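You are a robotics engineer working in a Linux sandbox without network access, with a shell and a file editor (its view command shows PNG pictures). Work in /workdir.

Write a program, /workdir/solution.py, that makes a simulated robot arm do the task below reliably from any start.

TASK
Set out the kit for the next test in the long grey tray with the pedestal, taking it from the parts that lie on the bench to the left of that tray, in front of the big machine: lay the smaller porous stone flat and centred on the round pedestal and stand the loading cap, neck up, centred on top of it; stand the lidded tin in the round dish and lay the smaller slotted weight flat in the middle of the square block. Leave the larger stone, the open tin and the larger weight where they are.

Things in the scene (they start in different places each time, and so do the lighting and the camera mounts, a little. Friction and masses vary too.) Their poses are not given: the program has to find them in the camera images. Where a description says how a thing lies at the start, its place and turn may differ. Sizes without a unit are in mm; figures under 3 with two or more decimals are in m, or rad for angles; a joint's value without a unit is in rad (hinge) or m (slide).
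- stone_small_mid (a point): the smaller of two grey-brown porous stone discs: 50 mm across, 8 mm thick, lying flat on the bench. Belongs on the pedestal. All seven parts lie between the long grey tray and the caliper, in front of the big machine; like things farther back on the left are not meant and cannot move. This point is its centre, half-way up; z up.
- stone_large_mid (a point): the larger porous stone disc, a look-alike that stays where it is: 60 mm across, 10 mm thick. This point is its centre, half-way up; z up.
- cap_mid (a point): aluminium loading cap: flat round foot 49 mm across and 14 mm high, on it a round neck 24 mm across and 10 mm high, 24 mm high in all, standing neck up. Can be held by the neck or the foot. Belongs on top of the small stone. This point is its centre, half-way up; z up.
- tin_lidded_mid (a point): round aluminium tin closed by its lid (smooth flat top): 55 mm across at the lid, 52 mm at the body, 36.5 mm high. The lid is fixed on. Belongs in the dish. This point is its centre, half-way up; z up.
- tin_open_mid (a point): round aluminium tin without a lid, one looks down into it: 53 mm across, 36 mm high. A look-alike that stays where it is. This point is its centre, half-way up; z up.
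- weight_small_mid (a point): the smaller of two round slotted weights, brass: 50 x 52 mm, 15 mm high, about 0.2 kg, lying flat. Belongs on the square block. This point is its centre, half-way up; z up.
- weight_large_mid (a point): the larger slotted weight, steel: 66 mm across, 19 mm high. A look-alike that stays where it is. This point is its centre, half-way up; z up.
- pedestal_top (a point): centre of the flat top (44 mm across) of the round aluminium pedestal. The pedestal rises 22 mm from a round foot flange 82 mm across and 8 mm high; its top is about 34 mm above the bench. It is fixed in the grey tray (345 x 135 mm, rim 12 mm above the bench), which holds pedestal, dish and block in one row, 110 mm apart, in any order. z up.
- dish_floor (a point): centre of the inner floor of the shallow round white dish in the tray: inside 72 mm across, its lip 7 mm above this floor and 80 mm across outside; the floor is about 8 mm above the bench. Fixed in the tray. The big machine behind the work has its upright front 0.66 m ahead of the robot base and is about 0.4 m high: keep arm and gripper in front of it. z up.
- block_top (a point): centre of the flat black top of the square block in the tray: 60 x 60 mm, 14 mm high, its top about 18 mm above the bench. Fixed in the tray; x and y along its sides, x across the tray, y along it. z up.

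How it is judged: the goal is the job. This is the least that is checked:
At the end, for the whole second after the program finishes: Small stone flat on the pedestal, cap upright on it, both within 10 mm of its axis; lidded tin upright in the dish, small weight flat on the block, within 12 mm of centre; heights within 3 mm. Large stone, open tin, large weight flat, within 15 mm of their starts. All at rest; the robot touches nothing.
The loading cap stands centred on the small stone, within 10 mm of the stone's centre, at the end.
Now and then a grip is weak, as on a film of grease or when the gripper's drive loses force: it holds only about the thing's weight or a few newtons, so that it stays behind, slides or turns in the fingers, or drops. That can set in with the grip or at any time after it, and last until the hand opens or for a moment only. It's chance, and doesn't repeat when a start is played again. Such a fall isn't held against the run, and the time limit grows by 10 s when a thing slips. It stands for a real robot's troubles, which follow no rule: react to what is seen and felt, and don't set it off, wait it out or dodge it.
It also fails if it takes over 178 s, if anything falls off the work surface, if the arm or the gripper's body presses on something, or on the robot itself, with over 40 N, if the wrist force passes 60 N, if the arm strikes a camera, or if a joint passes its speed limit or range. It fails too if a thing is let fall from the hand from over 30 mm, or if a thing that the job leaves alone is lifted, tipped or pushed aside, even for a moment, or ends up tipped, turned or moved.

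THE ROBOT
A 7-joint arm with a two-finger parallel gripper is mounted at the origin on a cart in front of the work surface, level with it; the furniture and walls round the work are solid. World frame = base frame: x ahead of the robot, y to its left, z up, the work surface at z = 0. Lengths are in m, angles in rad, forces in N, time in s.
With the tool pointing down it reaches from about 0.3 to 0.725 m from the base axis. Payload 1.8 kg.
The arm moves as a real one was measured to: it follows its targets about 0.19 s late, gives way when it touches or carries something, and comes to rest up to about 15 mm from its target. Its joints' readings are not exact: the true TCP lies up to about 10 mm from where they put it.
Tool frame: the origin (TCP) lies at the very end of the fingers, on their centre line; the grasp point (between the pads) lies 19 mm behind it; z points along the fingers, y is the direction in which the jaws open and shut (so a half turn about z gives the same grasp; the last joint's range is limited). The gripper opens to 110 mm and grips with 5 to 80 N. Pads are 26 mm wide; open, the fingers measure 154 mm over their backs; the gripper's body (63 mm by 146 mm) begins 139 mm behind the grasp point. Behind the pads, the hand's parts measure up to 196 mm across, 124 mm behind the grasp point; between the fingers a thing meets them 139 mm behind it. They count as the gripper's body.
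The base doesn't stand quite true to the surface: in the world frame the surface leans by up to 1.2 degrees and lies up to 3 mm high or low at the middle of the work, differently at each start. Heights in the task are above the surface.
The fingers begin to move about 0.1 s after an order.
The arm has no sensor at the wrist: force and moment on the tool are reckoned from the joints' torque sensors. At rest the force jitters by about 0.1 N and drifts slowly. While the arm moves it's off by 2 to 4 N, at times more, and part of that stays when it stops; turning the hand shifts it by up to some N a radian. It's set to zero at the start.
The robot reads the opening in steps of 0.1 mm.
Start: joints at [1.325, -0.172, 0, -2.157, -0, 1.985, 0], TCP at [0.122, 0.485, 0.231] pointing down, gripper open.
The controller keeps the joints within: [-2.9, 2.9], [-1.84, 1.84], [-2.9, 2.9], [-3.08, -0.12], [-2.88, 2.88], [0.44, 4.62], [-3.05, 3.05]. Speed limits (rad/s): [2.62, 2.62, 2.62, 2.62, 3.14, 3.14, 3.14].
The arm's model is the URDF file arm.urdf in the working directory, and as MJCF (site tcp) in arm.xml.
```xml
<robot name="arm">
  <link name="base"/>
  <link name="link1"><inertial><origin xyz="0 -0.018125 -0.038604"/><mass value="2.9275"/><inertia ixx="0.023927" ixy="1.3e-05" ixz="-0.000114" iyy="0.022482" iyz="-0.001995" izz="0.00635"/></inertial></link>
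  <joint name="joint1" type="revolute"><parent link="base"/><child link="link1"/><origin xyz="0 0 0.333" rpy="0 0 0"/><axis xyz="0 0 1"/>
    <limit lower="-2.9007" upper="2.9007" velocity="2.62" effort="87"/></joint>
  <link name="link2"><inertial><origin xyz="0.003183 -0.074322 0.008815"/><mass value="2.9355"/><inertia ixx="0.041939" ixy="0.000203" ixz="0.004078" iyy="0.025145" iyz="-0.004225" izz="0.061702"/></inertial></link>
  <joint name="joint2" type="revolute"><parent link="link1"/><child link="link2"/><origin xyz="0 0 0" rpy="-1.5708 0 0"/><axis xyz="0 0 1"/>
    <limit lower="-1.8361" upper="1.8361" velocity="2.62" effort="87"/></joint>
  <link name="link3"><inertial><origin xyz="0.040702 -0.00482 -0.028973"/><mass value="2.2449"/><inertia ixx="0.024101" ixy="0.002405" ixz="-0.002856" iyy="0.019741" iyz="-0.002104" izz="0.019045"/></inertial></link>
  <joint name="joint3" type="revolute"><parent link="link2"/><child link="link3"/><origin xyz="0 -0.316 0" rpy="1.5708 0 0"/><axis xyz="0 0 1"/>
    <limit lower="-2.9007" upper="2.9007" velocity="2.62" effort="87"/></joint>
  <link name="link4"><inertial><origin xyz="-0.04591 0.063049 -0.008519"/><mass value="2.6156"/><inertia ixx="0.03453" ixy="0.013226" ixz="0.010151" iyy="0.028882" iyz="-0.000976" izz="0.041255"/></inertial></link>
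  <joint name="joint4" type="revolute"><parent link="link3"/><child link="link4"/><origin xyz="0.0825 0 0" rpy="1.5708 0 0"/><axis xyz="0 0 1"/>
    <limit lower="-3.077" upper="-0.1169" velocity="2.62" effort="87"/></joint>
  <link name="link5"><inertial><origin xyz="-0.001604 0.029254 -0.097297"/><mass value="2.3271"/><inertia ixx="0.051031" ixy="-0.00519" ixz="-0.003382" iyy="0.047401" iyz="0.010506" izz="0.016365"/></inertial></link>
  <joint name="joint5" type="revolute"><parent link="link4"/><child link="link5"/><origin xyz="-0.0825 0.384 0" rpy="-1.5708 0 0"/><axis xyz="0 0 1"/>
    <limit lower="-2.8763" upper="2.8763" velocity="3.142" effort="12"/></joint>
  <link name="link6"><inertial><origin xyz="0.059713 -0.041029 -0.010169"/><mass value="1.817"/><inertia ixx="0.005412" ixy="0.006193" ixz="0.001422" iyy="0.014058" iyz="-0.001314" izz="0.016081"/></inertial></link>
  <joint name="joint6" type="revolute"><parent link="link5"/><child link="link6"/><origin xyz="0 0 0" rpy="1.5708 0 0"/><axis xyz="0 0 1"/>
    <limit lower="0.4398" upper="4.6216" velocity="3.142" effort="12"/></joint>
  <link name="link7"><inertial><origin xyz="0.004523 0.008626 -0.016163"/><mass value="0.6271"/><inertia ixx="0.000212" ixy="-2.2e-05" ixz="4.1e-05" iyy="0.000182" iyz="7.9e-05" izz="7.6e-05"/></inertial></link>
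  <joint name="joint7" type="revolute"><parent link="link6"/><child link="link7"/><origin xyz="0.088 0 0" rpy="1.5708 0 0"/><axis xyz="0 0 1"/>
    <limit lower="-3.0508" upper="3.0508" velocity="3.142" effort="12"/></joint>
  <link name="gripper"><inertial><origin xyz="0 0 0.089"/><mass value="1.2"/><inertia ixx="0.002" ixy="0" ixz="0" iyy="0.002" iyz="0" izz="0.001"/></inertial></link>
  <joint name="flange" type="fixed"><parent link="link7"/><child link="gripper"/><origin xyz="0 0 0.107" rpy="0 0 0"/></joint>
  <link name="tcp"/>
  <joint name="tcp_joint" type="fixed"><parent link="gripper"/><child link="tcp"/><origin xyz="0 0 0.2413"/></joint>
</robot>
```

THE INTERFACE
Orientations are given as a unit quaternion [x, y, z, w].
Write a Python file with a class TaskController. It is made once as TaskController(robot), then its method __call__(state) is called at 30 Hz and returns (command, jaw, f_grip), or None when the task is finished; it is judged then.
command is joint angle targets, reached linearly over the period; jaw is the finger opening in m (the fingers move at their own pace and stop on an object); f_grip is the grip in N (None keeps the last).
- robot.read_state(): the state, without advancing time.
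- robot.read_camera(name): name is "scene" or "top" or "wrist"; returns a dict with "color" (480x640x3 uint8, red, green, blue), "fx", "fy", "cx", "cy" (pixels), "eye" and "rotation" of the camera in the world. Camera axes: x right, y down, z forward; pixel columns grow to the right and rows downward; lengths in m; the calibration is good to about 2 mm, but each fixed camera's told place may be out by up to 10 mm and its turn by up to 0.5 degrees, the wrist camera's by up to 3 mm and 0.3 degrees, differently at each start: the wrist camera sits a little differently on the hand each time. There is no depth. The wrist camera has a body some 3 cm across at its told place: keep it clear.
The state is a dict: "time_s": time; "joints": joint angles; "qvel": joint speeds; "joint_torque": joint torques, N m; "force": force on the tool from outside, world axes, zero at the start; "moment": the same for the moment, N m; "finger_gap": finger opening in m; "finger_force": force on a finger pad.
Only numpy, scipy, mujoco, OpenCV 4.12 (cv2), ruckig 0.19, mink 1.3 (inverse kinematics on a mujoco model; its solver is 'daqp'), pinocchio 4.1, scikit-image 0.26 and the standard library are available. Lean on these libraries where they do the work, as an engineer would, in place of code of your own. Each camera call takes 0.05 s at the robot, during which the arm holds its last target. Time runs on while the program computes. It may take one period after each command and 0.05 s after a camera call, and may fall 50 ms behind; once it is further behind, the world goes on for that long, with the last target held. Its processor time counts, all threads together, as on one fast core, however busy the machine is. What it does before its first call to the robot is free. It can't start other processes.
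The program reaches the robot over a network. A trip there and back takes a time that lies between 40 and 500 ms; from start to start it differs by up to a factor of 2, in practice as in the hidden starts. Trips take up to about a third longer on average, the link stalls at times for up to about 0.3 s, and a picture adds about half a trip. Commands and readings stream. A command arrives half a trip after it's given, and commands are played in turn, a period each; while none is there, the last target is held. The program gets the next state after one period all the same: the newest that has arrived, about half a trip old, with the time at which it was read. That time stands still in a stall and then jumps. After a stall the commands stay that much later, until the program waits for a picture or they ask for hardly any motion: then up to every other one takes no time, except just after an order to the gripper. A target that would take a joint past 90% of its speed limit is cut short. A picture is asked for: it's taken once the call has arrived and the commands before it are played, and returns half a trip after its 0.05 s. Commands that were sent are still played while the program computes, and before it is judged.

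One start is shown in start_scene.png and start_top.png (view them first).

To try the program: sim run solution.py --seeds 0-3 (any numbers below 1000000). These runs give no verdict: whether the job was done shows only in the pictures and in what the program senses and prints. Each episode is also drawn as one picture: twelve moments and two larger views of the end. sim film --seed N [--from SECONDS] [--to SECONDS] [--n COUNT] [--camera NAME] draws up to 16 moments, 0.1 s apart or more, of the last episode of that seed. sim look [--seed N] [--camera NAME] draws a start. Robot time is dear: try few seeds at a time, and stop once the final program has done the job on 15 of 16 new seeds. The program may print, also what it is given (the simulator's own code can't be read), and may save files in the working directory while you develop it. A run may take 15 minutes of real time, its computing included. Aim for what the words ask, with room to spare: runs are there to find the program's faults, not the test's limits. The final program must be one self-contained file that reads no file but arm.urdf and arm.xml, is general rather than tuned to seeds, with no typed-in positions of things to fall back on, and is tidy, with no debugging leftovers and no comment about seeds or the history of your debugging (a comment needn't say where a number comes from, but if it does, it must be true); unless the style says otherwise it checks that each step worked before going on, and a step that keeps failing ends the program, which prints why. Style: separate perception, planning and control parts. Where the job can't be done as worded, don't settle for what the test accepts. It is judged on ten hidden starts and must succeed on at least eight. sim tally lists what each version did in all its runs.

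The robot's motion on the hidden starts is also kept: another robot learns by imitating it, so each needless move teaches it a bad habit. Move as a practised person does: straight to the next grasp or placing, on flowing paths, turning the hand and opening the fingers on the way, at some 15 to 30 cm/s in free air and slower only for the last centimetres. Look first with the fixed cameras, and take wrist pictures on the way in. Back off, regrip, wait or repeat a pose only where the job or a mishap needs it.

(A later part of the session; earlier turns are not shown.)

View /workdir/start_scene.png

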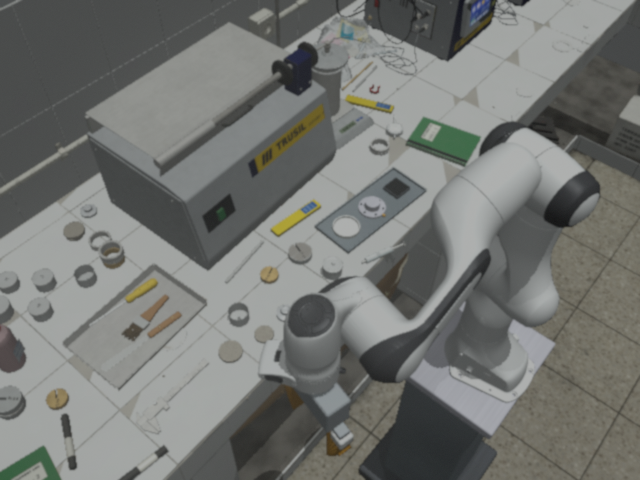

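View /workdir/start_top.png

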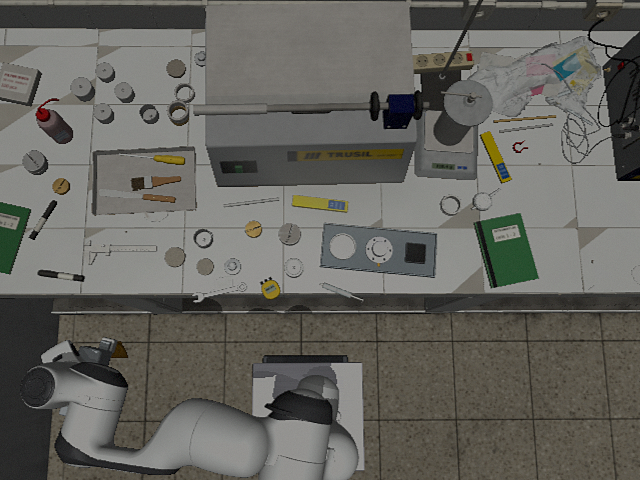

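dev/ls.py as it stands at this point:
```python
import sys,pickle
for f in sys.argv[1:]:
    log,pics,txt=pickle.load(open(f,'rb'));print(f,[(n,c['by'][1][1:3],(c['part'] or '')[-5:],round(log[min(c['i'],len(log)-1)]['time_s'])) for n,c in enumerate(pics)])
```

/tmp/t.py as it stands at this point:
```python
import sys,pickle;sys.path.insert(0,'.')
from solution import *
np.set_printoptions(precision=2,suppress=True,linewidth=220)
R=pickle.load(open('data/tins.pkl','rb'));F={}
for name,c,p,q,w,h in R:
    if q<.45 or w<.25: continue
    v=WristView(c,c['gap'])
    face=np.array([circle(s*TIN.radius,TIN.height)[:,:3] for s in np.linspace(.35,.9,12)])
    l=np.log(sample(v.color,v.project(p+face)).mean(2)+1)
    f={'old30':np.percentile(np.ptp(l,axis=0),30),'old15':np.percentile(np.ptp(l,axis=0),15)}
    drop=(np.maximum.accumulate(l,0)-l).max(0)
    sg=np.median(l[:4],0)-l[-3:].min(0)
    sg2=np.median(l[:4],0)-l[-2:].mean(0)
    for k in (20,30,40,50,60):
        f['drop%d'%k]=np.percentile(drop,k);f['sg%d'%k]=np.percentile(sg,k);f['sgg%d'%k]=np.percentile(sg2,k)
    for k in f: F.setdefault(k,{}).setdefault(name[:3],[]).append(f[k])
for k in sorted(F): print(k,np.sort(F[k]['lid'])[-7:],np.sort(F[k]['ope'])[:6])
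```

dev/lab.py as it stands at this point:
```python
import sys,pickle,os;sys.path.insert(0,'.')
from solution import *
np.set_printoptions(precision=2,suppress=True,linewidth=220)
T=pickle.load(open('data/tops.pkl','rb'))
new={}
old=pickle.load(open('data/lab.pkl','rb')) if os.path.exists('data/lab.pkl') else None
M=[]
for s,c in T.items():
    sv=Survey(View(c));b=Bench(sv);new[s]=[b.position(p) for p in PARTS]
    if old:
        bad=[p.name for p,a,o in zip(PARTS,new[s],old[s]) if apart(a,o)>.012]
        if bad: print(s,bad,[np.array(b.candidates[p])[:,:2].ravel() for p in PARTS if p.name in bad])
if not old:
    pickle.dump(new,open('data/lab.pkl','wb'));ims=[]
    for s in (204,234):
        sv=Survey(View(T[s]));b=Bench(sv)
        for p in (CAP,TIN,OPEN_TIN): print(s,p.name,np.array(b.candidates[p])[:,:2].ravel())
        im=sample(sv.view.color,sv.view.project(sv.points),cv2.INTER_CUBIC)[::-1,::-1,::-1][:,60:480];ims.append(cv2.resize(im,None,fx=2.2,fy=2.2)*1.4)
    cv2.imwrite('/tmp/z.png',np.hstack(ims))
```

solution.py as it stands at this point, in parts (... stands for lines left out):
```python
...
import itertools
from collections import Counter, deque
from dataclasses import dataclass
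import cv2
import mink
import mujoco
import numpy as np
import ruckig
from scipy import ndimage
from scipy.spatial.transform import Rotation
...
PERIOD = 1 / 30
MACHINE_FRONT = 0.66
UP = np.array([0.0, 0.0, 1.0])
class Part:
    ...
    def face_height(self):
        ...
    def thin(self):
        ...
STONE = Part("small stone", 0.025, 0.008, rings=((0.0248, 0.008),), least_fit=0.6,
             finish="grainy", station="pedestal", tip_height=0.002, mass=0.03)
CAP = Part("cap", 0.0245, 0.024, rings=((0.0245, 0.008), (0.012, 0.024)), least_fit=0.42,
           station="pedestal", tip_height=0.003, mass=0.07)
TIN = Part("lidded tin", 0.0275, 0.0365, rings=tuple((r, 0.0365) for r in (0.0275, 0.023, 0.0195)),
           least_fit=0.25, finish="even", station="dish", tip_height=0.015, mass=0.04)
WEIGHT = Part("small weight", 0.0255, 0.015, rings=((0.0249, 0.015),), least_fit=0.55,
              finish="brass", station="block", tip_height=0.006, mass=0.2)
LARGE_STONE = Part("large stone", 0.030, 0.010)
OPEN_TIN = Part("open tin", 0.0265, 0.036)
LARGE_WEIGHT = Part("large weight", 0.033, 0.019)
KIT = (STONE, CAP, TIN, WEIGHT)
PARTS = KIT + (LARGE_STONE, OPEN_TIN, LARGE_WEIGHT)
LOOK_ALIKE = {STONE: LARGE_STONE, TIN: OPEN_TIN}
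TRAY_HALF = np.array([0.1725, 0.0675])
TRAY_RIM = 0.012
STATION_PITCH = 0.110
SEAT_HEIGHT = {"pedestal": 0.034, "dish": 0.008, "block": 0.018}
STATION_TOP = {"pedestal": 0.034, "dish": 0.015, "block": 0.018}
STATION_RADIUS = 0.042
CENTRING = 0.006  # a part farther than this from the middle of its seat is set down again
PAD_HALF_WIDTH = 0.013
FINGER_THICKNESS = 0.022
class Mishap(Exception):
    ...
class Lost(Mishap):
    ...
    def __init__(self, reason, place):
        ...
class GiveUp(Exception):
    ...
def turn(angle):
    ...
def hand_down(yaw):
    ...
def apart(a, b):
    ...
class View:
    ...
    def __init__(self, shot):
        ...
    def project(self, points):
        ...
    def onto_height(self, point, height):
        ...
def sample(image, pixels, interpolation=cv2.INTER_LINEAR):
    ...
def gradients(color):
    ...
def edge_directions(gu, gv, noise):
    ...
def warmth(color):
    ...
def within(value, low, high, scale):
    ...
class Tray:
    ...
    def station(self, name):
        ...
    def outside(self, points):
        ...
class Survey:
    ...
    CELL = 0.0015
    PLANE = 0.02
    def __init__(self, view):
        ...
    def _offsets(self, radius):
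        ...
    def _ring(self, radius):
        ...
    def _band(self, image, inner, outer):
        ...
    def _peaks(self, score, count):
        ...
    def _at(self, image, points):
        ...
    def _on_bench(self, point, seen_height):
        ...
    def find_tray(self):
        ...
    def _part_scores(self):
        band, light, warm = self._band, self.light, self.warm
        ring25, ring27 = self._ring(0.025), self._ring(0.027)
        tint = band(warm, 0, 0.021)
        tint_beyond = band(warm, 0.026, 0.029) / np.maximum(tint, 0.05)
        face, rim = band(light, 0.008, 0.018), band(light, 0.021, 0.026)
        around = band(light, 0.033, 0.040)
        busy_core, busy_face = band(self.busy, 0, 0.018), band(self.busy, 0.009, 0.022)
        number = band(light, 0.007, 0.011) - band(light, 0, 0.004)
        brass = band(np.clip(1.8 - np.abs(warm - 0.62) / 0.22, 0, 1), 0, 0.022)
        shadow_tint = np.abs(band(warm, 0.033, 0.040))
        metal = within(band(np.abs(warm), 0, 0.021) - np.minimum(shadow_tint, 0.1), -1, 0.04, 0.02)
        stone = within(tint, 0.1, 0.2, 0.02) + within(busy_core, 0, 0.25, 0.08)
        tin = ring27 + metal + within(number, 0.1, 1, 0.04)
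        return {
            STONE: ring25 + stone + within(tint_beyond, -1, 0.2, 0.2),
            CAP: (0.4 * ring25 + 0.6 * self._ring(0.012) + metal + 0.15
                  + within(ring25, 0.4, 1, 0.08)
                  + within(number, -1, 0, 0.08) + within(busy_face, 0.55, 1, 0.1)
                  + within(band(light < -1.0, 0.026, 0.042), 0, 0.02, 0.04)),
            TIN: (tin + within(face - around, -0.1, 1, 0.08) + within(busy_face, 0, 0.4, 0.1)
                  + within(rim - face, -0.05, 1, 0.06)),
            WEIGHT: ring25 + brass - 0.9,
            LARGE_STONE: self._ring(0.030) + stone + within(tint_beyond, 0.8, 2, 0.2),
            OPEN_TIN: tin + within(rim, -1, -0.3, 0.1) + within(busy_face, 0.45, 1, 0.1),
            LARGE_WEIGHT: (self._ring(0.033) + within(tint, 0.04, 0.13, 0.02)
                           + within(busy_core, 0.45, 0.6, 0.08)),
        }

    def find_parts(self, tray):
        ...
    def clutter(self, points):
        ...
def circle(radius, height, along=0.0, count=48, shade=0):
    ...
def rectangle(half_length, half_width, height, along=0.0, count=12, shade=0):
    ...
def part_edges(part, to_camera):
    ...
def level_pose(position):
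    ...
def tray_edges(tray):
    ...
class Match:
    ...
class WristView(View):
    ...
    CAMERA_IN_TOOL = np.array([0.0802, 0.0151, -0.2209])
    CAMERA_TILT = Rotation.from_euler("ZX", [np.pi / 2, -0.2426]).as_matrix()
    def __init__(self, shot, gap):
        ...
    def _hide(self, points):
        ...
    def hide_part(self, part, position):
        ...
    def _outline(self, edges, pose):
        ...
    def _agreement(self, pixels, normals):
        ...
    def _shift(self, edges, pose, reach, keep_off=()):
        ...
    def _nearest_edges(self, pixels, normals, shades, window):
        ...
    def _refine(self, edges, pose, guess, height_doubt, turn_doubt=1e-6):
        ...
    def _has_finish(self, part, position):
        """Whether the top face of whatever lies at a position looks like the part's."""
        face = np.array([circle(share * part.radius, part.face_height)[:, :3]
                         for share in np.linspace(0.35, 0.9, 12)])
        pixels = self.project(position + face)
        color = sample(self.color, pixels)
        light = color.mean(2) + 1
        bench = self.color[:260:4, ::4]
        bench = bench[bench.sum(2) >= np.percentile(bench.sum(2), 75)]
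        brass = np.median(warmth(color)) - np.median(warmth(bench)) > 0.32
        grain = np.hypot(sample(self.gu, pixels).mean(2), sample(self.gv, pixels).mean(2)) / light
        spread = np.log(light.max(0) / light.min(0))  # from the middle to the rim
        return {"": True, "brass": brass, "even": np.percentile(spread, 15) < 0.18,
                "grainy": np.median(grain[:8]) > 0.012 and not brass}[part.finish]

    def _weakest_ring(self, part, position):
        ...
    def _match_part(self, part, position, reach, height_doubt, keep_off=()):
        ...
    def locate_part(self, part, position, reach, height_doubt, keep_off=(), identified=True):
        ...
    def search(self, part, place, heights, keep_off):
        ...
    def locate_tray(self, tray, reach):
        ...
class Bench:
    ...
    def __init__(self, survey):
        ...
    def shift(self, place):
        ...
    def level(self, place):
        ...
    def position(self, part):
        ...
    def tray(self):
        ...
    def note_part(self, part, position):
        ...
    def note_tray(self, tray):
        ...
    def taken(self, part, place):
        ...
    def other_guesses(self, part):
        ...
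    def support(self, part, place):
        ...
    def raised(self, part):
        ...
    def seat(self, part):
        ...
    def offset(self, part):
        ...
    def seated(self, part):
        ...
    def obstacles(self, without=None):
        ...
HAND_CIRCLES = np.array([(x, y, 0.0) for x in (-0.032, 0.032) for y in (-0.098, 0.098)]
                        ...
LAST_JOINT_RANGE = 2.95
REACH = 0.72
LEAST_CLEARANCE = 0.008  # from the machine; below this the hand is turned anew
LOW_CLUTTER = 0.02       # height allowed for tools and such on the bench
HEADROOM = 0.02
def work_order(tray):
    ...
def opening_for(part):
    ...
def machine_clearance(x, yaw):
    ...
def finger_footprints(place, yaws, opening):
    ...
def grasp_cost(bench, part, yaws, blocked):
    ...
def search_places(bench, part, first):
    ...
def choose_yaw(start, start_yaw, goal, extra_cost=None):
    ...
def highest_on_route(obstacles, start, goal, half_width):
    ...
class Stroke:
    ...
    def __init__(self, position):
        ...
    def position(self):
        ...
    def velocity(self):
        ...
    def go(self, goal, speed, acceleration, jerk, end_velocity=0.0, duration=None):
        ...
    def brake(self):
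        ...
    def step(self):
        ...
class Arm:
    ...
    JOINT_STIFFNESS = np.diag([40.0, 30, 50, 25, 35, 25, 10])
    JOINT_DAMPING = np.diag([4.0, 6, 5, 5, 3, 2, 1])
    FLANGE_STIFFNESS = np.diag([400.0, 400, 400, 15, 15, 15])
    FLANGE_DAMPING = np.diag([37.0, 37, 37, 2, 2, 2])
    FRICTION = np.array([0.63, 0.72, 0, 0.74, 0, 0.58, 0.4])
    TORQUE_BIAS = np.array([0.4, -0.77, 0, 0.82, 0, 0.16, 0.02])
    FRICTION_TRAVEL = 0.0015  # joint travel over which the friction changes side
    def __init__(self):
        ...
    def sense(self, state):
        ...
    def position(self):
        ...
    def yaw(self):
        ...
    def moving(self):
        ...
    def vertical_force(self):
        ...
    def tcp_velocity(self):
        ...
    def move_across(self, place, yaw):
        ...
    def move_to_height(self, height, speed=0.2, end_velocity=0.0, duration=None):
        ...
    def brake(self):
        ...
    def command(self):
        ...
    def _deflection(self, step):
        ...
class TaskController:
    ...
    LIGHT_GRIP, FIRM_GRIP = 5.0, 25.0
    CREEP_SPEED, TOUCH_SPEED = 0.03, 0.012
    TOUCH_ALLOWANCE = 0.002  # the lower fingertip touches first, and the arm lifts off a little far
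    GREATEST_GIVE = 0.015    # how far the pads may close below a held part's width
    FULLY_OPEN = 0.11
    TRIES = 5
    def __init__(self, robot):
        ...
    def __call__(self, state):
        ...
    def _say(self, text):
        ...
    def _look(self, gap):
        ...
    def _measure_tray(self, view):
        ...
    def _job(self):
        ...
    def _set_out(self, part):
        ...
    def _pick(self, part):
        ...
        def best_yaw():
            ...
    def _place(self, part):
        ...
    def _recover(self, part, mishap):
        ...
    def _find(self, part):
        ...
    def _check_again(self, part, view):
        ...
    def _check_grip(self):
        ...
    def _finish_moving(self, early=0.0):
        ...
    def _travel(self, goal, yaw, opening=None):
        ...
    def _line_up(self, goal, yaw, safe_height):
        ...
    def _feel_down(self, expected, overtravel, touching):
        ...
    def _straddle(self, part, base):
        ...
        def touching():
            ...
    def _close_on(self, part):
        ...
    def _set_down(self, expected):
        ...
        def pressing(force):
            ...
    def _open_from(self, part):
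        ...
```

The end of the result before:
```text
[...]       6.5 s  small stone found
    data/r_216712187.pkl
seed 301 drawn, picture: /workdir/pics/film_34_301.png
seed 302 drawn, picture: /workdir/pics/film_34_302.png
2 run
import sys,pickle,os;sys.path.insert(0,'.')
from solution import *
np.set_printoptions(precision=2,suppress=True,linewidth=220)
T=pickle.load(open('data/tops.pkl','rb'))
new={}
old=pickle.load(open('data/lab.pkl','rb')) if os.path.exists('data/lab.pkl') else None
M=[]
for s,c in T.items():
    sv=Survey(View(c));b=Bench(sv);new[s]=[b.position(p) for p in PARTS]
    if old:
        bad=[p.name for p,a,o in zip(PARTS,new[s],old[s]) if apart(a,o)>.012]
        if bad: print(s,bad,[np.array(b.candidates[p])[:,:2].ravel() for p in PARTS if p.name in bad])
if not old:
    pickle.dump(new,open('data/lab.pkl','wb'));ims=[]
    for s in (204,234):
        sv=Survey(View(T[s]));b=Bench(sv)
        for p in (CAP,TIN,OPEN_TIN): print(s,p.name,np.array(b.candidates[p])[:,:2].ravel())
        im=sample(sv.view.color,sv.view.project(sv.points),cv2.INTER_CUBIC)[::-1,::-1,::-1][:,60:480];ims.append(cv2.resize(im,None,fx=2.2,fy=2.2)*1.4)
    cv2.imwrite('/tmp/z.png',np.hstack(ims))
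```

```bash
cd /workdir && python dev/ls.py data/r_216762256.pkl data/r_216712187.pkl; cat > /tmp/t.py <<'E'
import sys,pickle;sys.path.insert(0,'.')
from solution import *
np.set_printoptions(precision=3,suppress=True,linewidth=220)
for f in sys.argv[1:]:
  log,pics,txt=pickle.load(open(f,'rb'))
  for n,c in enumerate(pics):
    if c['part']!='small stone':continue
    v=WristView(c,c['gap'])
    for e,a,k,p,h,q in c['calls']:
        face = np.array([circle(share * .025, .008)[:, :3] for share in np.linspace(0.35, 0.9, 12)])
        pixels=v.project(p+face);color=sample(v.color,pixels);light=color.mean(2)+1
        grain = np.hypot(sample(v.gu, pixels).mean(2), sample(v.gv, pixels).mean(2)) / light
        print(n,c['by'][1],p,'q %.2f ring %.2f'%(q,v._weakest_ring(STONE,p)),v._has_finish(STONE,p),'grain %.4f'%np.median(grain[:8]))
E
python /tmp/t.py data/r_216762256.pkl data/r_216712187.pkl
```

```text
data/r_216762256.pkl [(0, '_c', '', 0), (1, 'pi', 'eight', 3), (2, 'fi', 'eight', 6), (3, 'pi', 'eight', 7), (4, 'fi', 'eight', 10), (5, 'pi', 'eight', 11), (6, 'fi', 'eight', 14), (7, 'pi', 'eight', 16), (8, 'pl', 'eight', 20), (9, 'pl', 'eight', 22), (10, 'pi', 'd tin', 25), (11, 'pl', 'd tin', 29), (12, 'pl', 'd tin', 31), (13, 'pi', 'stone', 33), (14, 'fi', 'stone', 35), (15, 'fi', 'stone', 37), (16, 'fi', 'stone', 38), (17, 'fi', 'stone', 41)]
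data/r_216712187.pkl [(0, '_c', '', 0), (1, 'pi', 'stone', 3), (2, 'fi', 'stone', 5), (3, 'fi', 'stone', 7)]
13 _pick [ 0.554 -0.037 -0.004] q 0.90 ring 0.89 False grain 0.0114
14 _find [ 0.555 -0.038 -0.004] q 0.90 ring 0.88 False grain 0.0092
14 _find [ 0.555 -0.038 -0.004] q 0.90 ring 0.88 False grain 0.0093
14 _find [ 0.618 -0.109  0.   ] q 0.38 ring 0.30 True grain 0.0267
14 _find [ 0.62  -0.108  0.003] q 0.31 ring 0.35 True grain 0.0320
15 _find [ 0.475  0.26  -0.005] q 0.51 ring 0.42 False grain 0.0101
15 _find [ 0.475  0.26  -0.008] q 0.50 ring 0.42 False grain 0.0096
15 _find [ 0.535  0.224 -0.009] q 0.35 ring 0.28 False grain 0.0015
15 _find [ 0.535  0.224 -0.011] q 0.28 ring 0.28 False grain 0.0015
16 _find [0.374 0.1   0.018] q 0.87 ring 0.86 False grain 0.0043
16 _find [0.383 0.094 0.035] q 0.89 ring 0.90 False grain 0.0039
16 _find [ 0.339  0.008 -0.001] q 0.30 ring 0.30 False grain 0.0117
16 _find [ 0.335  0.009 -0.003] q 0.27 ring 0.14 False grain 0.0117
17 _find [ 0.556 -0.041 -0.008] q 0.87 ring 0.88 True grain 0.0152
17 _find [ 0.555 -0.041 -0.007] q 0.90 ring 0.88 True grain 0.0148
1 _pick [0.555 0.056 0.002] q 0.43 ring 0.30 False grain 0.0106
2 _find [ 0.638  0.012 -0.006] q 0.49 ring 0.49 False grain 0.0045
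2 _find [ 0.639  0.011 -0.009] q 0.42 ring 0.49 False grain 0.0042
2 _find [0.55  0.056 0.007] q 0.40 ring 0.29 False grain 0.0091
2 _find [0.552 0.058 0.016] q 0.46 ring 0.32 False grain 0.0096
3 _find [0.549 0.273 0.009] q 0.87 ring 0.88 True grain 0.0154
3 _find [0.549 0.273 0.009] q 0.88 ring 0.88 True grain 0.0156
```

```bash
cd /workdir && cat > dev/grain.py <<'E'
import sys,pickle,glob;sys.path.insert(0,'.')
from solution import *
import collections
np.set_printoptions(precision=2,suppress=True,linewidth=220)
Q=collections.defaultdict(list);seen=set()
for f in sorted(glob.glob('data/r_*.pkl')):
  log,pics,txt=pickle.load(open(f,'rb'))
  b=Bench(Survey(View(pics[0])));gone=set();byname={p.name:p for p in KIT}
  for n,c in enumerate(pics[1:],1):
    v=WristView(c,c['gap'])
    if c['by'][1]=='_place': gone.add(byname[c['part']])
    for o in PARTS:
        if o in gone: continue
        u=v.project(b.position(o)+.01*UP)
        if not(60<u[0]<580 and 60<u[1]<380) or v.open[int(u[1]),int(u[0])]==0: continue
        for k in (STONE,WEIGHT):
            m=v._match_part(k,b.position(o),.035,.008);p=m.position;w=v._weakest_ring(k,p)
            if o is not k and (m.quality<.45 or w<k.least_fit): continue
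            face = np.array([circle(share * k.radius, k.face_height)[:, :3] for share in np.linspace(0.35, 0.9, 12)])
            pixels=v.project(p+face);color=sample(v.color,pixels);light=color.mean(2)+1
            grain = np.hypot(sample(v.gu, pixels).mean(2), sample(v.gv, pixels).mean(2))
            bench = v.color[:260:4, ::4];bench = bench[bench.sum(2) >= np.percentile(bench.sum(2), 75)]
            Q[k.name,o.name].append((m.quality,w,100*np.median((grain/light)[:8]),100*np.percentile((grain/light)[:8],25),np.median(warmth(color)),np.median(warmth(color))-np.median(warmth(bench)),p[2]*100,np.median(light)))
pickle.dump(dict(Q),open('/tmp/Q.pkl','wb'))
for k in sorted(Q):
    a=np.array(Q[k]);print(k,len(a))
    for i,n in enumerate('q ring grain g25 warm dwarm z light'.split()): s=np.sort(a[:,i]);print('   ',n,s[:6],s[-6:])
E
python dev/grain.py
```

```bash
cd /workdir && cat > /tmp/s.py <<'E'
import sys,pickle;sys.path.insert(0,'.')
from solution import *
np.set_printoptions(precision=2,suppress=True,linewidth=220)
log,pics,txt=pickle.load(open('data/r_216712187.pkl','rb'))
sv=Survey(View(pics[0]));b=Bench(sv);S=sv._part_scores()
for p in PARTS: print(p.name,[(c[:2].round(3).tolist(),round(float(ndimage.maximum_filter(S[p],9)[tuple(((sv.view.onto_height(c+p.face_height*UP,.02)[:2]-sv.points[0,0,:2])/sv.CELL).astype(int))]),2)) for c in b.candidates[p]])
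im=sample(sv.view.color,sv.view.project(sv.points),cv2.INTER_CUBIC)[::-1,::-1,::-1][:,60:480]
cv2.imwrite('/tmp/z.png',cv2.resize(im,None,fx=3,fy=3))
band,light,warm=sv._band,sv.light,sv.warm
tint=band(warm,0,.021)
F=dict(tint=tint,tb=band(warm,.026,.029)/np.maximum(tint,.05),busy=band(sv.busy,0,.018),r25=sv._ring(.025),r30=sv._ring(.03),r33=sv._ring(.033))
for p in (STONE,LARGE_STONE,LARGE_WEIGHT):
  for c in b.candidates[p][:3]: print(p.name,c[:2],{k:round(float(sv._at(F[k],sv.view.onto_height(c+p.face_height*UP,.02))),2) for k in F})
print((sv.view.color.min(2)>250).mean())
T=pickle.load(open('data/tops.pkl','rb'));print(np.sort([(c['color'].max(2)>250).mean() for c in T.values()])[-20:],(sv.view.color.max(2)>250).mean())
E
python /tmp/s.py
```

View /tmp/z.png

```text
('small stone', 'cap') 50
    q [0.68 0.73 0.74 0.74 0.75 0.76] [0.88 0.89 0.9  0.9  0.91 0.91]
    ring [0.61 0.69 0.7  0.7  0.71 0.71] [0.86 0.87 0.88 0.89 0.89 0.9 ]
    grain [0.54 0.6  0.61 0.71 0.78 0.8 ] [2.65 2.73 2.85 3.08 3.19 3.2 ]
    g25 [0.13 0.13 0.14 0.15 0.18 0.18] [0.97 0.98 0.98 1.03 1.12 1.13]
    warm [-0.08 -0.08 -0.06 -0.06 -0.06 -0.06] [0.05 0.05 0.05 0.05 0.05 0.05]
    dwarm [-0.03 -0.03 -0.03 -0.03 -0.03 -0.03] [0.08 0.08 0.09 0.11 0.13 0.14]
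    z [-0.85 -0.81 -0.64 -0.55 -0.5  -0.4 ] [0.64 0.65 0.65 0.67 0.68 0.79]
    light [67.67 80.5  83.17 85.33 87.33 88.67] [151.67 157.67 158.   161.67 162.67 164.  ]
('small stone', 'large stone') 2
    q [0.7  0.74] [0.7  0.74]
    ring [0.62 0.69] [0.62 0.69]
    grain [1.73 2.33] [1.73 2.33]
    g25 [0.97 1.32] [0.97 1.32]
    warm [0.1  0.11] [0.1  0.11]
    dwarm [0.11 0.16] [0.11 0.16]
    z [0.04 0.23] [0.04 0.23]
    light [ 94.33 120.17] [ 94.33 120.17]
('small stone', 'large weight') 3
    q [0.62 0.63 0.66] [0.62 0.63 0.66]
    ring [0.63 0.64 0.67] [0.63 0.64 0.67]
    grain [1.12 1.27 1.35] [1.12 1.27 1.35]
    g25 [0.5  0.51 0.55] [0.5  0.51 0.55]
    warm [0.52 0.55 0.56] [0.52 0.55 0.56]
    dwarm [0.44 0.47 0.49] [0.44 0.47 0.49]
    z [-0.26 -0.06  0.09] [-0.26 -0.06  0.09]
    light [75.   75.33 79.17] [75.   75.33 79.17]
('small stone', 'lidded tin') 50
    q [0.63 0.66 0.66 0.69 0.72 0.72] [0.88 0.88 0.88 0.9  0.91 0.92]
    ring [0.61 0.64 0.66 0.68 0.69 0.7 ] [0.89 0.89 0.9  0.9  0.91 0.91]
    grain [0.11 0.11 0.11 0.13 0.13 0.14] [0.24 0.24 0.26 0.27 0.3  0.44]
    g25 [0.06 0.06 0.07 0.07 0.07 0.07] [0.15 0.16 0.17 0.17 0.18 0.18]
    warm [-0.07 -0.07 -0.07 -0.07 -0.07 -0.07] [0.07 0.07 0.07 0.07 0.07 0.08]
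    dwarm [-0.01 -0.01 -0.01 -0.01 -0.01 -0.01] [0.05 0.05 0.05 0.05 0.05 0.12]
    z [-1.29 -0.95 -0.89 -0.59 -0.57 -0.49] [0.95 1.02 1.12 1.19 1.25 1.44]
    light [89.33 89.33 91.33 91.33 91.33 94.33] [176.   177.   179.   180.67 182.33 182.67]
('small stone', 'open tin') 55
    q [0.54 0.56 0.57 0.64 0.66 0.67] [0.94 0.95 0.95 0.95 0.96 0.99]
    ring [0.61 0.62 0.63 0.67 0.75 0.79] [0.93 0.94 0.94 0.95 0.95 0.99]
    grain [0.1  0.11 0.13 0.13 0.14 0.15] [0.64 0.65 0.68 0.68 0.88 3.22]
    g25 [0.06 0.07 0.08 0.08 0.08 0.09] [0.38 0.4  0.4  0.41 0.48 0.87]
    warm [-0.08 -0.05 -0.05 -0.05 -0.05 -0.05] [0.07 0.07 0.08 0.08 0.67 1.02]
    dwarm [-0.04 -0.02 -0.01 -0.01 -0.01 -0.01] [0.1  0.1  0.1  0.11 0.6  0.98]
    z [-0.13  0.01  0.11  0.17  0.19  0.24] [1.06 1.08 1.19 1.22 1.27 1.33]
    light [52.67 53.   55.   60.33 63.   64.83] [171.33 175.33 177.33 178.33 191.33 202.  ]
('small stone', 'small stone') 45
    q [0.17 0.2  0.42 0.43 0.81 0.86] [0.94 0.94 0.94 0.95 0.96 0.96]
    ring [0.09 0.14 0.29 0.3  0.84 0.84] [0.93 0.93 0.94 0.94 0.95 0.96]
    grain [0.08 0.08 0.92 0.92 1.08 1.14] [1.84 1.85 1.9  1.9  1.92 2.15]
    g25 [0.05 0.06 0.55 0.56 0.61 0.74] [1.22 1.23 1.24 1.25 1.28 1.39]
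    warm [-0.04 -0.04  0.07  0.07  0.07  0.07] [0.14 0.14 0.14 0.17 0.17 0.17]
    dwarm [-0.    0.    0.06  0.07  0.08  0.08] [0.16 0.17 0.18 0.21 0.21 0.23]
    z [-0.65 -0.46 -0.41 -0.38 -0.34 -0.33] [0.78 0.8  0.85 0.88 0.92 0.98]
    light [59.33 64.33 69.33 69.33 70.33 70.67] [130.67 137.   137.33 142.33 179.33 188.67]
('small stone', 'small weight') 67
    q [0.7  0.76 0.79 0.8  0.8  0.82] [0.93 0.93 0.93 0.93 0.94 0.94]
    ring [0.77 0.79 0.79 0.81 0.82 0.82] [0.92 0.92 0.92 0.93 0.93 0.93]
    grain [0.42 0.43 0.45 0.48 0.49 0.5 ] [1.05 1.07 1.09 1.1  1.35 1.64]
    g25 [0.22 0.23 0.23 0.25 0.25 0.26] [0.57 0.58 0.61 0.62 0.62 0.7 ]
    warm [0.33 0.35 0.36 0.36 0.37 0.37] [0.6  0.6  0.62 0.62 0.63 0.78]
    dwarm [0.31 0.33 0.34 0.34 0.35 0.39] [0.66 0.67 0.68 0.68 0.69 0.71]
    z [0.13 0.26 0.37 0.45 0.47 0.55] [1.52 1.68 1.69 1.76 1.91 2.04]
    light [52.67 68.33 74.33 74.33 76.   78.67] [128.67 129.   129.   130.33 141.83 142.  ]
('small weight', 'cap') 50
    q [0.55 0.58 0.61 0.64 0.64 0.64] [0.87 0.87 0.87 0.89 0.9  0.9 ]
    ring [0.64 0.67 0.67 0.68 0.69 0.69] [0.87 0.88 0.88 0.89 0.89 0.9 ]
    grain [0.26 0.31 0.53 0.75 0.8  0.83] [2.69 2.7  2.72 2.77 3.23 3.4 ]
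    g25 [0.12 0.13 0.15 0.15 0.15 0.19] [0.83 0.85 0.86 0.88 0.89 1.06]
    warm [-0.08 -0.08 -0.06 -0.06 -0.06 -0.06] [0.05 0.05 0.05 0.05 0.05 0.05]
    dwarm [-0.03 -0.03 -0.03 -0.03 -0.03 -0.03] [0.08 0.08 0.09 0.11 0.13 0.14]
    z [-1.4  -1.32 -1.27 -1.14 -1.12 -1.06] [0.27 0.3  0.47 0.66 0.67 0.96]
    light [67.5  81.83 85.33 86.83 87.17 88.67] [151.33 157.67 158.   161.5  162.67 164.  ]
('small weight', 'large stone') 3
    q [0.68 0.74 0.74] [0.68 0.74 0.74]
    ring [0.59 0.65 0.68] [0.59 0.65 0.68]
    grain [1.61 2.05 2.46] [1.61 2.05 2.46]
    g25 [0.96 1.35 1.48] [0.96 1.35 1.48]
    warm [0.07 0.1  0.11] [0.07 0.1  0.11]
    dwarm [0.11 0.11 0.16] [0.11 0.11 0.16]
    z [0.07 0.26 1.12] [0.07 0.26 1.12]
    light [ 92.33 119.33 138.67] [ 92.33 119.33 138.67]
('small weight', 'large weight') 6
    q [0.62 0.63 0.66 0.67 0.69 0.71] [0.62 0.63 0.66 0.67 0.69 0.71]
    ring [0.56 0.56 0.59 0.61 0.61 0.63] [0.56 0.56 0.59 0.61 0.61 0.63]
    grain [0.55 0.55 0.58 0.59 1.   1.01] [0.55 0.55 0.58 0.59 1.   1.01]
    g25 [0.31 0.32 0.32 0.34 0.6  0.63] [0.31 0.32 0.32 0.34 0.6  0.63]
    warm [0.06 0.07 0.14 0.14 0.14 0.14] [0.06 0.07 0.14 0.14 0.14 0.14]
    dwarm [0.06 0.06 0.06 0.06 0.06 0.07] [0.06 0.06 0.06 0.06 0.06 0.07]
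    z [0.18 0.21 0.22 0.26 0.31 0.6 ] [0.18 0.21 0.22 0.26 0.31 0.6 ]
    light [ 75.    75.    75.    75.   105.33 106.  ] [ 75.    75.    75.    75.   105.33 106.  ]
('small weight', 'lidded tin') 57
    q [0.6  0.62 0.62 0.66 0.67 0.67] [0.89 0.89 0.9  0.9  0.91 0.91]
    ring [0.56 0.56 0.59 0.6  0.61 0.64] [0.89 0.9  0.9  0.91 0.91 0.92]
    grain [0.1  0.11 0.13 0.13 0.14 0.14] [0.29 0.3  0.3  0.31 0.35 0.44]
    g25 [0.06 0.07 0.07 0.07 0.08 0.08] [0.17 0.18 0.18 0.18 0.2  0.27]
    warm [-0.07 -0.07 -0.07 -0.07 -0.07 -0.06] [0.07 0.07 0.07 0.07 0.07 0.45]
    dwarm [-0.01 -0.01 -0.01 -0.01 -0.01 -0.01] [0.05 0.05 0.1  0.1  0.12 0.38]
    z [-1.15 -1.14 -1.08 -0.96 -0.59 -0.57] [1.04 1.09 1.09 1.14 1.23 1.31]
    light [67.67 86.33 89.   89.   89.33 90.17] [176.   177.   177.   177.67 181.67 182.67]
('small weight', 'open tin') 57
    q [0.53 0.55 0.56 0.59 0.62 0.62] [0.91 0.93 0.94 0.95 0.95 0.99]
    ring [0.61 0.63 0.75 0.76 0.79 0.8 ] [0.93 0.94 0.94 0.95 0.95 0.99]
    grain [0.1  0.11 0.13 0.13 0.14 0.15] [0.69 0.69 0.73 0.81 0.88 1.39]
    g25 [0.06 0.07 0.08 0.08 0.08 0.08] [0.38 0.39 0.4  0.4  0.41 0.5 ]
    warm [-0.08 -0.05 -0.05 -0.05 -0.05 -0.05] [0.23 0.3  0.31 0.38 0.66 0.96]
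    dwarm [-0.04 -0.02 -0.01 -0.01 -0.01 -0.01] [0.24 0.25 0.29 0.43 0.59 0.92]
    z [-1.08 -0.98 -0.91 -0.52 -0.49 -0.47] [0.45 0.51 0.53 0.58 0.71 1.04]
    light [42.33 48.83 52.   53.   53.17 57.  ] [171.33 175.33 177.33 178.33 191.33 200.83]
('small weight', 'small stone') 41
    q [0.6  0.63 0.64 0.65 0.71 0.72] [0.89 0.9  0.9  0.91 0.92 0.93]
    ring [0.83 0.83 0.84 0.84 0.84 0.85] [0.93 0.94 0.94 0.96 0.96 0.97]
    grain [0.94 1.12 1.22 1.45 1.47 1.47] [1.91 1.91 1.94 1.99 2.   2.11]
    g25 [0.62 0.71 0.82 0.99 1.   1.  ] [1.22 1.22 1.24 1.34 1.35 1.37]
    warm [0.07 0.07 0.07 0.07 0.07 0.07] [0.14 0.14 0.14 0.17 0.17 0.18]
    dwarm [0.06 0.07 0.08 0.08 0.08 0.09] [0.15 0.15 0.16 0.21 0.21 0.23]
    z [-1.49 -1.35 -1.1  -1.08 -1.03 -1.03] [0.31 0.57 0.58 0.61 0.61 0.72]
    light [60.   64.67 69.33 69.67 70.67 70.67] [123.   123.67 130.83 137.   137.33 142.67]
('small weight', 'small weight') 67
    q [0.7  0.82 0.82 0.82 0.83 0.83] [0.93 0.93 0.93 0.93 0.94 0.94]
    ring [0.75 0.78 0.79 0.79 0.81 0.83] [0.92 0.92 0.92 0.93 0.93 0.94]
    grain [0.43 0.43 0.43 0.47 0.49 0.5 ] [1.07 1.09 1.12 1.14 1.3  1.71]
    g25 [0.21 0.21 0.23 0.23 0.25 0.26] [0.58 0.59 0.59 0.61 0.64 0.7 ]
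    warm [0.33 0.35 0.36 0.36 0.37 0.38] [0.6  0.6  0.62 0.62 0.63 0.78]
    dwarm [0.31 0.33 0.34 0.35 0.36 0.39] [0.66 0.67 0.68 0.69 0.69 0.71]
    z [-0.54 -0.5  -0.43 -0.39 -0.36 -0.36] [0.32 0.32 0.33 0.4  0.8  0.8 ]
    light [52.33 68.   74.   74.33 76.   78.  ] [128.67 129.   129.5  130.33 141.67 142.  ]
```

```text
small stone [([0.544, 0.04], 0.22), ([0.434, 0.006], 0.23), ([0.549, 0.268], 0.21), ([0.541, 0.623], 0.08)]
cap [([0.472, 0.178], 0.73), ([0.42, 0.001], 0.77), ([0.58, 0.17], 0.44), ([0.632, -0.112], 0.19)]
lidded tin [([0.574, 0.179], 0.51), ([0.418, 0.002], 0.71), ([0.579, 0.387], 0.26), ([0.579, 0.427], 0.23)]
small weight [([0.427, 0.294], 0.77), ([0.549, 0.267], 0.18), ([0.481, 0.391], 0.11), ([0.374, 0.1], 0.08)]
large stone [([0.479, 0.393], 0.3), ([0.428, 0.004], 0.37), ([0.334, 0.514], 0.29), ([0.332, 0.384], 0.25)]
open tin [([0.424, -0.001], 0.84), ([0.572, 0.176], 0.42), ([0.422, 0.291], 0.32), ([0.467, 0.166], 0.3)]
large weight [([0.369, 0.321], 0.25), ([0.428, 0.004], 0.53), ([0.581, 0.178], 0.37), ([0.48, 0.177], 0.29)]
small stone [0.54 0.04] {'tint': 0.2, 'tb': 0.51, 'busy': 0.45, 'r25': 0.48, 'r30': 0.13, 'r33': 0.03}
small stone [0.43 0.01] {'tint': 0.02, 'tb': 0.28, 'busy': 0.42, 'r25': 0.84, 'r30': 0.73, 'r33': 0.52}
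small stone [0.55 0.27] {'tint': 0.31, 'tb': 0.11, 'busy': 0.24, 'r25': 0.69, 'r30': 0.54, 'r33': 0.2}
large stone [0.48 0.39] {'tint': 0.3, 'tb': 0.89, 'busy': 0.2, 'r25': 0.55, 'r30': 0.78, 'r33': 0.77}
large stone [0.43 0.  ] {'tint': -0.0, 'tb': 1.48, 'busy': 0.31, 'r25': 0.81, 'r30': 0.87, 'r33': 0.74}
large stone [0.33 0.51] {'tint': 0.18, 'tb': 1.04, 'busy': 0.33, 'r25': 0.1, 'r30': 0.32, 'r33': 0.22}
large weight [0.37 0.32] {'tint': 0.04, 'tb': 1.05, 'busy': 0.47, 'r25': -0.05, 'r30': 0.1, 'r33': 0.25}
large weight [0.43 0.  ] {'tint': -0.0, 'tb': 1.27, 'busy': 0.31, 'r25': 0.82, 'r30': 0.87, 'r33': 0.74}
large weight [0.58 0.18] {'tint': 0.01, 'tb': 0.96, 'busy': 0.31, 'r25': 0.57, 'r30': 0.4, 'r33': 0.55}
0.0
[0. 0. 0. 0. 0. 0. 0. 0. 0. 0. 0. 0. 0. 0. 0. 0. 0. 0. 0. 0.] 0.0
```

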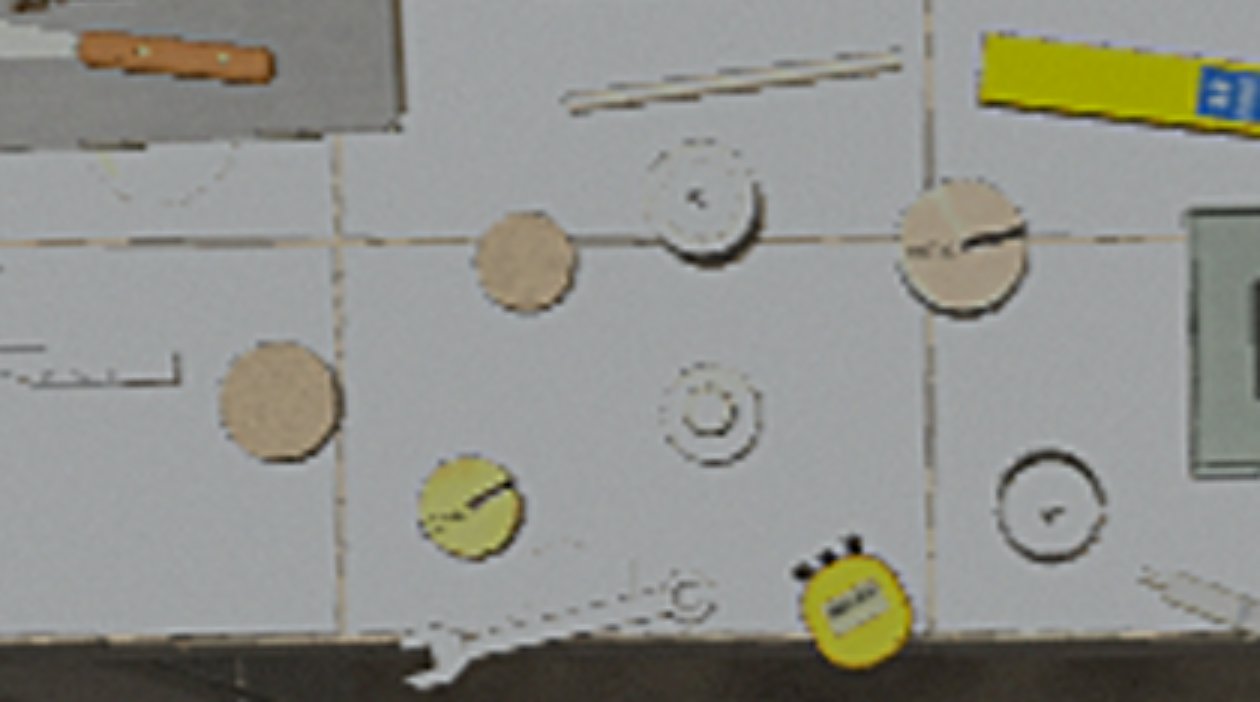

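```bash
cd /workdir && sed -e 's/np.median(warmth(color)),np.median(warmth(color))-np.median(warmth(bench))/np.median(warmth(color[...,[1,1,2]]))-np.median(warmth(bench[...,[1,1,2]])),np.median(warmth(color))-np.median(warmth(bench))/' dev/grain.py > /tmp/g.py && python /tmp/g.py | grep -E "^\(|warm" | grep -A2 -E "'small stone', 'small stone'|'small weight', '"
python - <<'E'
s=open('/workdir/solution.py').read()
def rep(a,b):
    global s
    assert s.count(a)==1,(a,s.count(a)); s=s.replace(a,b)
rep('within(tint, 0.1, 0.2, 0.02)','within(tint, 0.1, 0.35, 0.02)')
rep('within(tint, 0.04, 0.13, 0.02)','within(tint, 0.04, 0.23, 0.02)')
rep('np.median(grain[:8]) > 0.012','np.median(grain[:8]) > 0.007')
open('/workdir/solution.py','w').write(s)
E
python dev/lab.py; python /tmp/s.py | head -7; cat dev/top2.py
```

```text
('small stone', 'small stone') 45
    warm [-0.01 -0.    0.04  0.04  0.05  0.05] [0.1  0.11 0.11 0.13 0.13 0.14]
    dwarm [-0.    0.    0.06  0.07  0.08  0.08] [0.16 0.17 0.18 0.21 0.21 0.23]
--
('small weight', 'cap') 50
    warm [-0.02 -0.02 -0.02 -0.02 -0.02 -0.02] [0.05 0.05 0.05 0.06 0.08 0.08]
    dwarm [-0.03 -0.03 -0.03 -0.03 -0.03 -0.03] [0.08 0.08 0.09 0.11 0.13 0.14]
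('small weight', 'large stone') 3
    warm [0.07 0.07 0.1 ] [0.07 0.07 0.1 ]
    dwarm [0.11 0.11 0.16] [0.11 0.11 0.16]
('small weight', 'large weight') 6
    warm [0.03 0.03 0.03 0.03 0.04 0.04] [0.03 0.03 0.03 0.03 0.04 0.04]
    dwarm [0.06 0.06 0.06 0.06 0.06 0.07] [0.06 0.06 0.06 0.06 0.06 0.07]
('small weight', 'lidded tin') 57
    warm [-0.01 -0.01 -0.01 -0.01 -0.01 -0.01] [0.03 0.03 0.06 0.06 0.07 0.23]
    dwarm [-0.01 -0.01 -0.01 -0.01 -0.01 -0.01] [0.05 0.05 0.1  0.1  0.12 0.38]
('small weight', 'open tin') 57
    warm [-0.04 -0.01 -0.01 -0.01 -0.01 -0.01] [0.15 0.16 0.16 0.25 0.38 0.67]
    dwarm [-0.04 -0.02 -0.01 -0.01 -0.01 -0.01] [0.24 0.25 0.29 0.43 0.59 0.92]
('small weight', 'small stone') 41
    warm [0.04 0.04 0.05 0.05 0.05 0.05] [0.09 0.1  0.1  0.13 0.14 0.14]
    dwarm [0.06 0.07 0.08 0.08 0.08 0.09] [0.15 0.15 0.16 0.21 0.21 0.23]
('small weight', 'small weight') 67
    warm [0.2  0.21 0.23 0.23 0.24 0.26] [0.46 0.46 0.47 0.48 0.48 0.49]
    dwarm [0.31 0.33 0.34 0.35 0.36 0.39] [0.66 0.67 0.68 0.69 0.69 0.71]
204 ['cap', 'lidded tin'] [array([0.42, 0.04, 0.52, 0.34, 0.42, 0.38, 0.54, 0.19]), array([0.42, 0.38, 0.51, 0.33, 0.53, 0.2 , 0.58, 0.39])]
234 ['lidded tin'] [array([0.58, 0.17, 0.38, 0.54, 0.37, 0.05, 0.38, 0.4 ])]
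small stone [([0.549, 0.268], 0.69), ([0.488, 0.394], 0.47), ([0.434, 0.006], 0.23), ([0.544, 0.042], 0.22)]
cap [([0.472, 0.178], 0.73), ([0.42, 0.001], 0.77), ([0.58, 0.17], 0.44), ([0.632, -0.112], 0.19)]
lidded tin [([0.574, 0.179], 0.51), ([0.418, 0.002], 0.71), ([0.579, 0.387], 0.26), ([0.579, 0.427], 0.23)]
small weight [([0.427, 0.294], 0.77), ([0.549, 0.267], 0.18), ([0.481, 0.391], 0.11), ([0.374, 0.1], 0.08)]
large stone [([0.479, 0.393], 0.78), ([0.428, 0.004], 0.37), ([0.331, 0.199], 0.33), ([0.334, 0.514], 0.29)]
open tin [([0.424, -0.001], 0.84), ([0.572, 0.176], 0.42), ([0.422, 0.291], 0.32), ([0.467, 0.166], 0.3)]
large weight [([0.555, 0.046], 0.62), ([0.428, 0.004], 0.53), ([0.333, 0.384], 0.38), ([0.581, 0.178], 0.37)]
import numpy as np,pickle,cv2,time,itertools,sys
exec(open('dev/top1.py').read().split('radii=')[0])
def band(f,r0,r1):
    n=int(r1/RES)+1;X,Y=np.mgrid[-n:n+1,-n:n+1];r=np.hypot(X,Y)*RES;w=((r>=r0)&(r<=r1)).astype('f4')
    return cv2.filter2D(f,-1,w/w.sum())

def feats(im):
    F=field(im,1.);L=np.log(im.astype('f4')+4)
    warm=L[...,0]-L[...,2];warm-=np.median(warm);lum=L.mean(2);lum-=np.percentile(lum,70)
    g=cv2.GaussianBlur(lum,(0,0),.7);e=np.minimum(np.hypot(cv2.Sobel(g,-1,0,1),cv2.Sobel(g,-1,1,0))/8,.05)/.05
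    f={'r%d'%r:ring(F,r*1e-3) for r in (12,25,27,30,33)}
    br=np.clip(1.5-np.abs(warm-.68)/.25,0,1)
    f.update(warm=band(warm,0,.021),brass=band(br,0,.022),w28=band(warm,.026,.029)/np.maximum(band(warm,0,.021),.05),lum=band(lum,.008,.018),
      rim=band(lum,.021,.026)-band(lum,.008,.018),tex=band(e,0,.018),tex2=band(e,.009,.022),dot=band(lum,.007,.011)-band(lum,0,.004),lo=band(lum,.016,.024)-band(lum,.034,.044))
    return f
def scores(f):
    def near(v,m,s): return -np.minimum(((v-m)/s)**2,16)*.03
    def within(v,a,b,s): return near(v,np.clip(v,a,b),s)
    alu=within(f['warm'],-.035,.005,.02)
    stone=within(f['warm'],.1,.2,.02)+within(f['tex'],0,.25,.08)
    tin=alu+within(f['dot'],.1,1,.04)
    return dict(weight_small=f['r25']+f['brass']-.9,
      stone_small=f['r25']+stone+within(f['w28'],-1,.2,.2),stone_large=f['r30']+stone+within(f['w28'],.8,2,.2),
      weight_large=f['r33']+within(f['warm'],.04,.13,.02)+within(f['tex'],.45,.6,.08),
      cap=.4*f['r25']+.6*f['r12']+alu+.15+within(f['dot'],-1,0,.08)+within(f['tex2'],.55,1,.1),
      tin_lidded=f['r27']+tin+within(f['lum'],-.05,1,.15)+within(f['tex2'],0,.4,.1)+within(f['rim'],-.05,1,.06),
      tin_open=f['r27']+tin+within(f['lum']+f['rim'],-1,-.3,.1)+within(f['tex2'],.45,1,.1))
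pat=[];D={}
for s,c in T.items():
    im=ortho(c,.02,.33,.68,-.1,.58);f=feats(im);S=scores(f)
    C=[];V=[]
    for k,m in S.items():
        pk=np.argwhere((m==ndimage.maximum_filter(m,27)));pk=pk[np.argsort(-m[tuple(pk.T)])][:4];C.append(pk);V.append(m[tuple(pk.T)])
    C=np.array(C);V=np.array(V);I=np.array(list(itertools.product(range(4),repeat=7)));P=C[np.arange(7),I];tot=V[np.arange(7),I].sum(1)
    for a,b in itertools.combinations(range(7),2): tot-=9*(np.linalg.norm(P[:,a]-P[:,b],axis=1)*RES<.055)
    b=np.argmax(tot);pk=P[b]
    marg=[tot[b]-tot[I[:,k]!=I[b,k]].max() for k in range(7)]
    if min(marg[:2]+marg[4:6])<.15: print(s,V[np.arange(7),I[b]],np.array(marg))
    for k,p in zip(S,pk): D.setdefault(k,[]).append([v[tuple(p)] for v in f.values()]+[.33+p[0]*RES,-.1+p[1]*RES])
    Pd=np.pad(im,((30,30),(30,30),(0,0)))
    pat.append(np.hstack([Pd[i:i+60,j:j+60] for i,j in pk]+[np.zeros((60,20,3),'u1')]))
print(list(f))
for k,v in D.items(): print(k);print(np.percentile(v,[0,5,50,95,100],axis=0))
cv2.imwrite('/tmp/z.png',np.hstack([np.vstack(pat[k*20:k*20+20]) for k in range(4)])[...,::-1])
```

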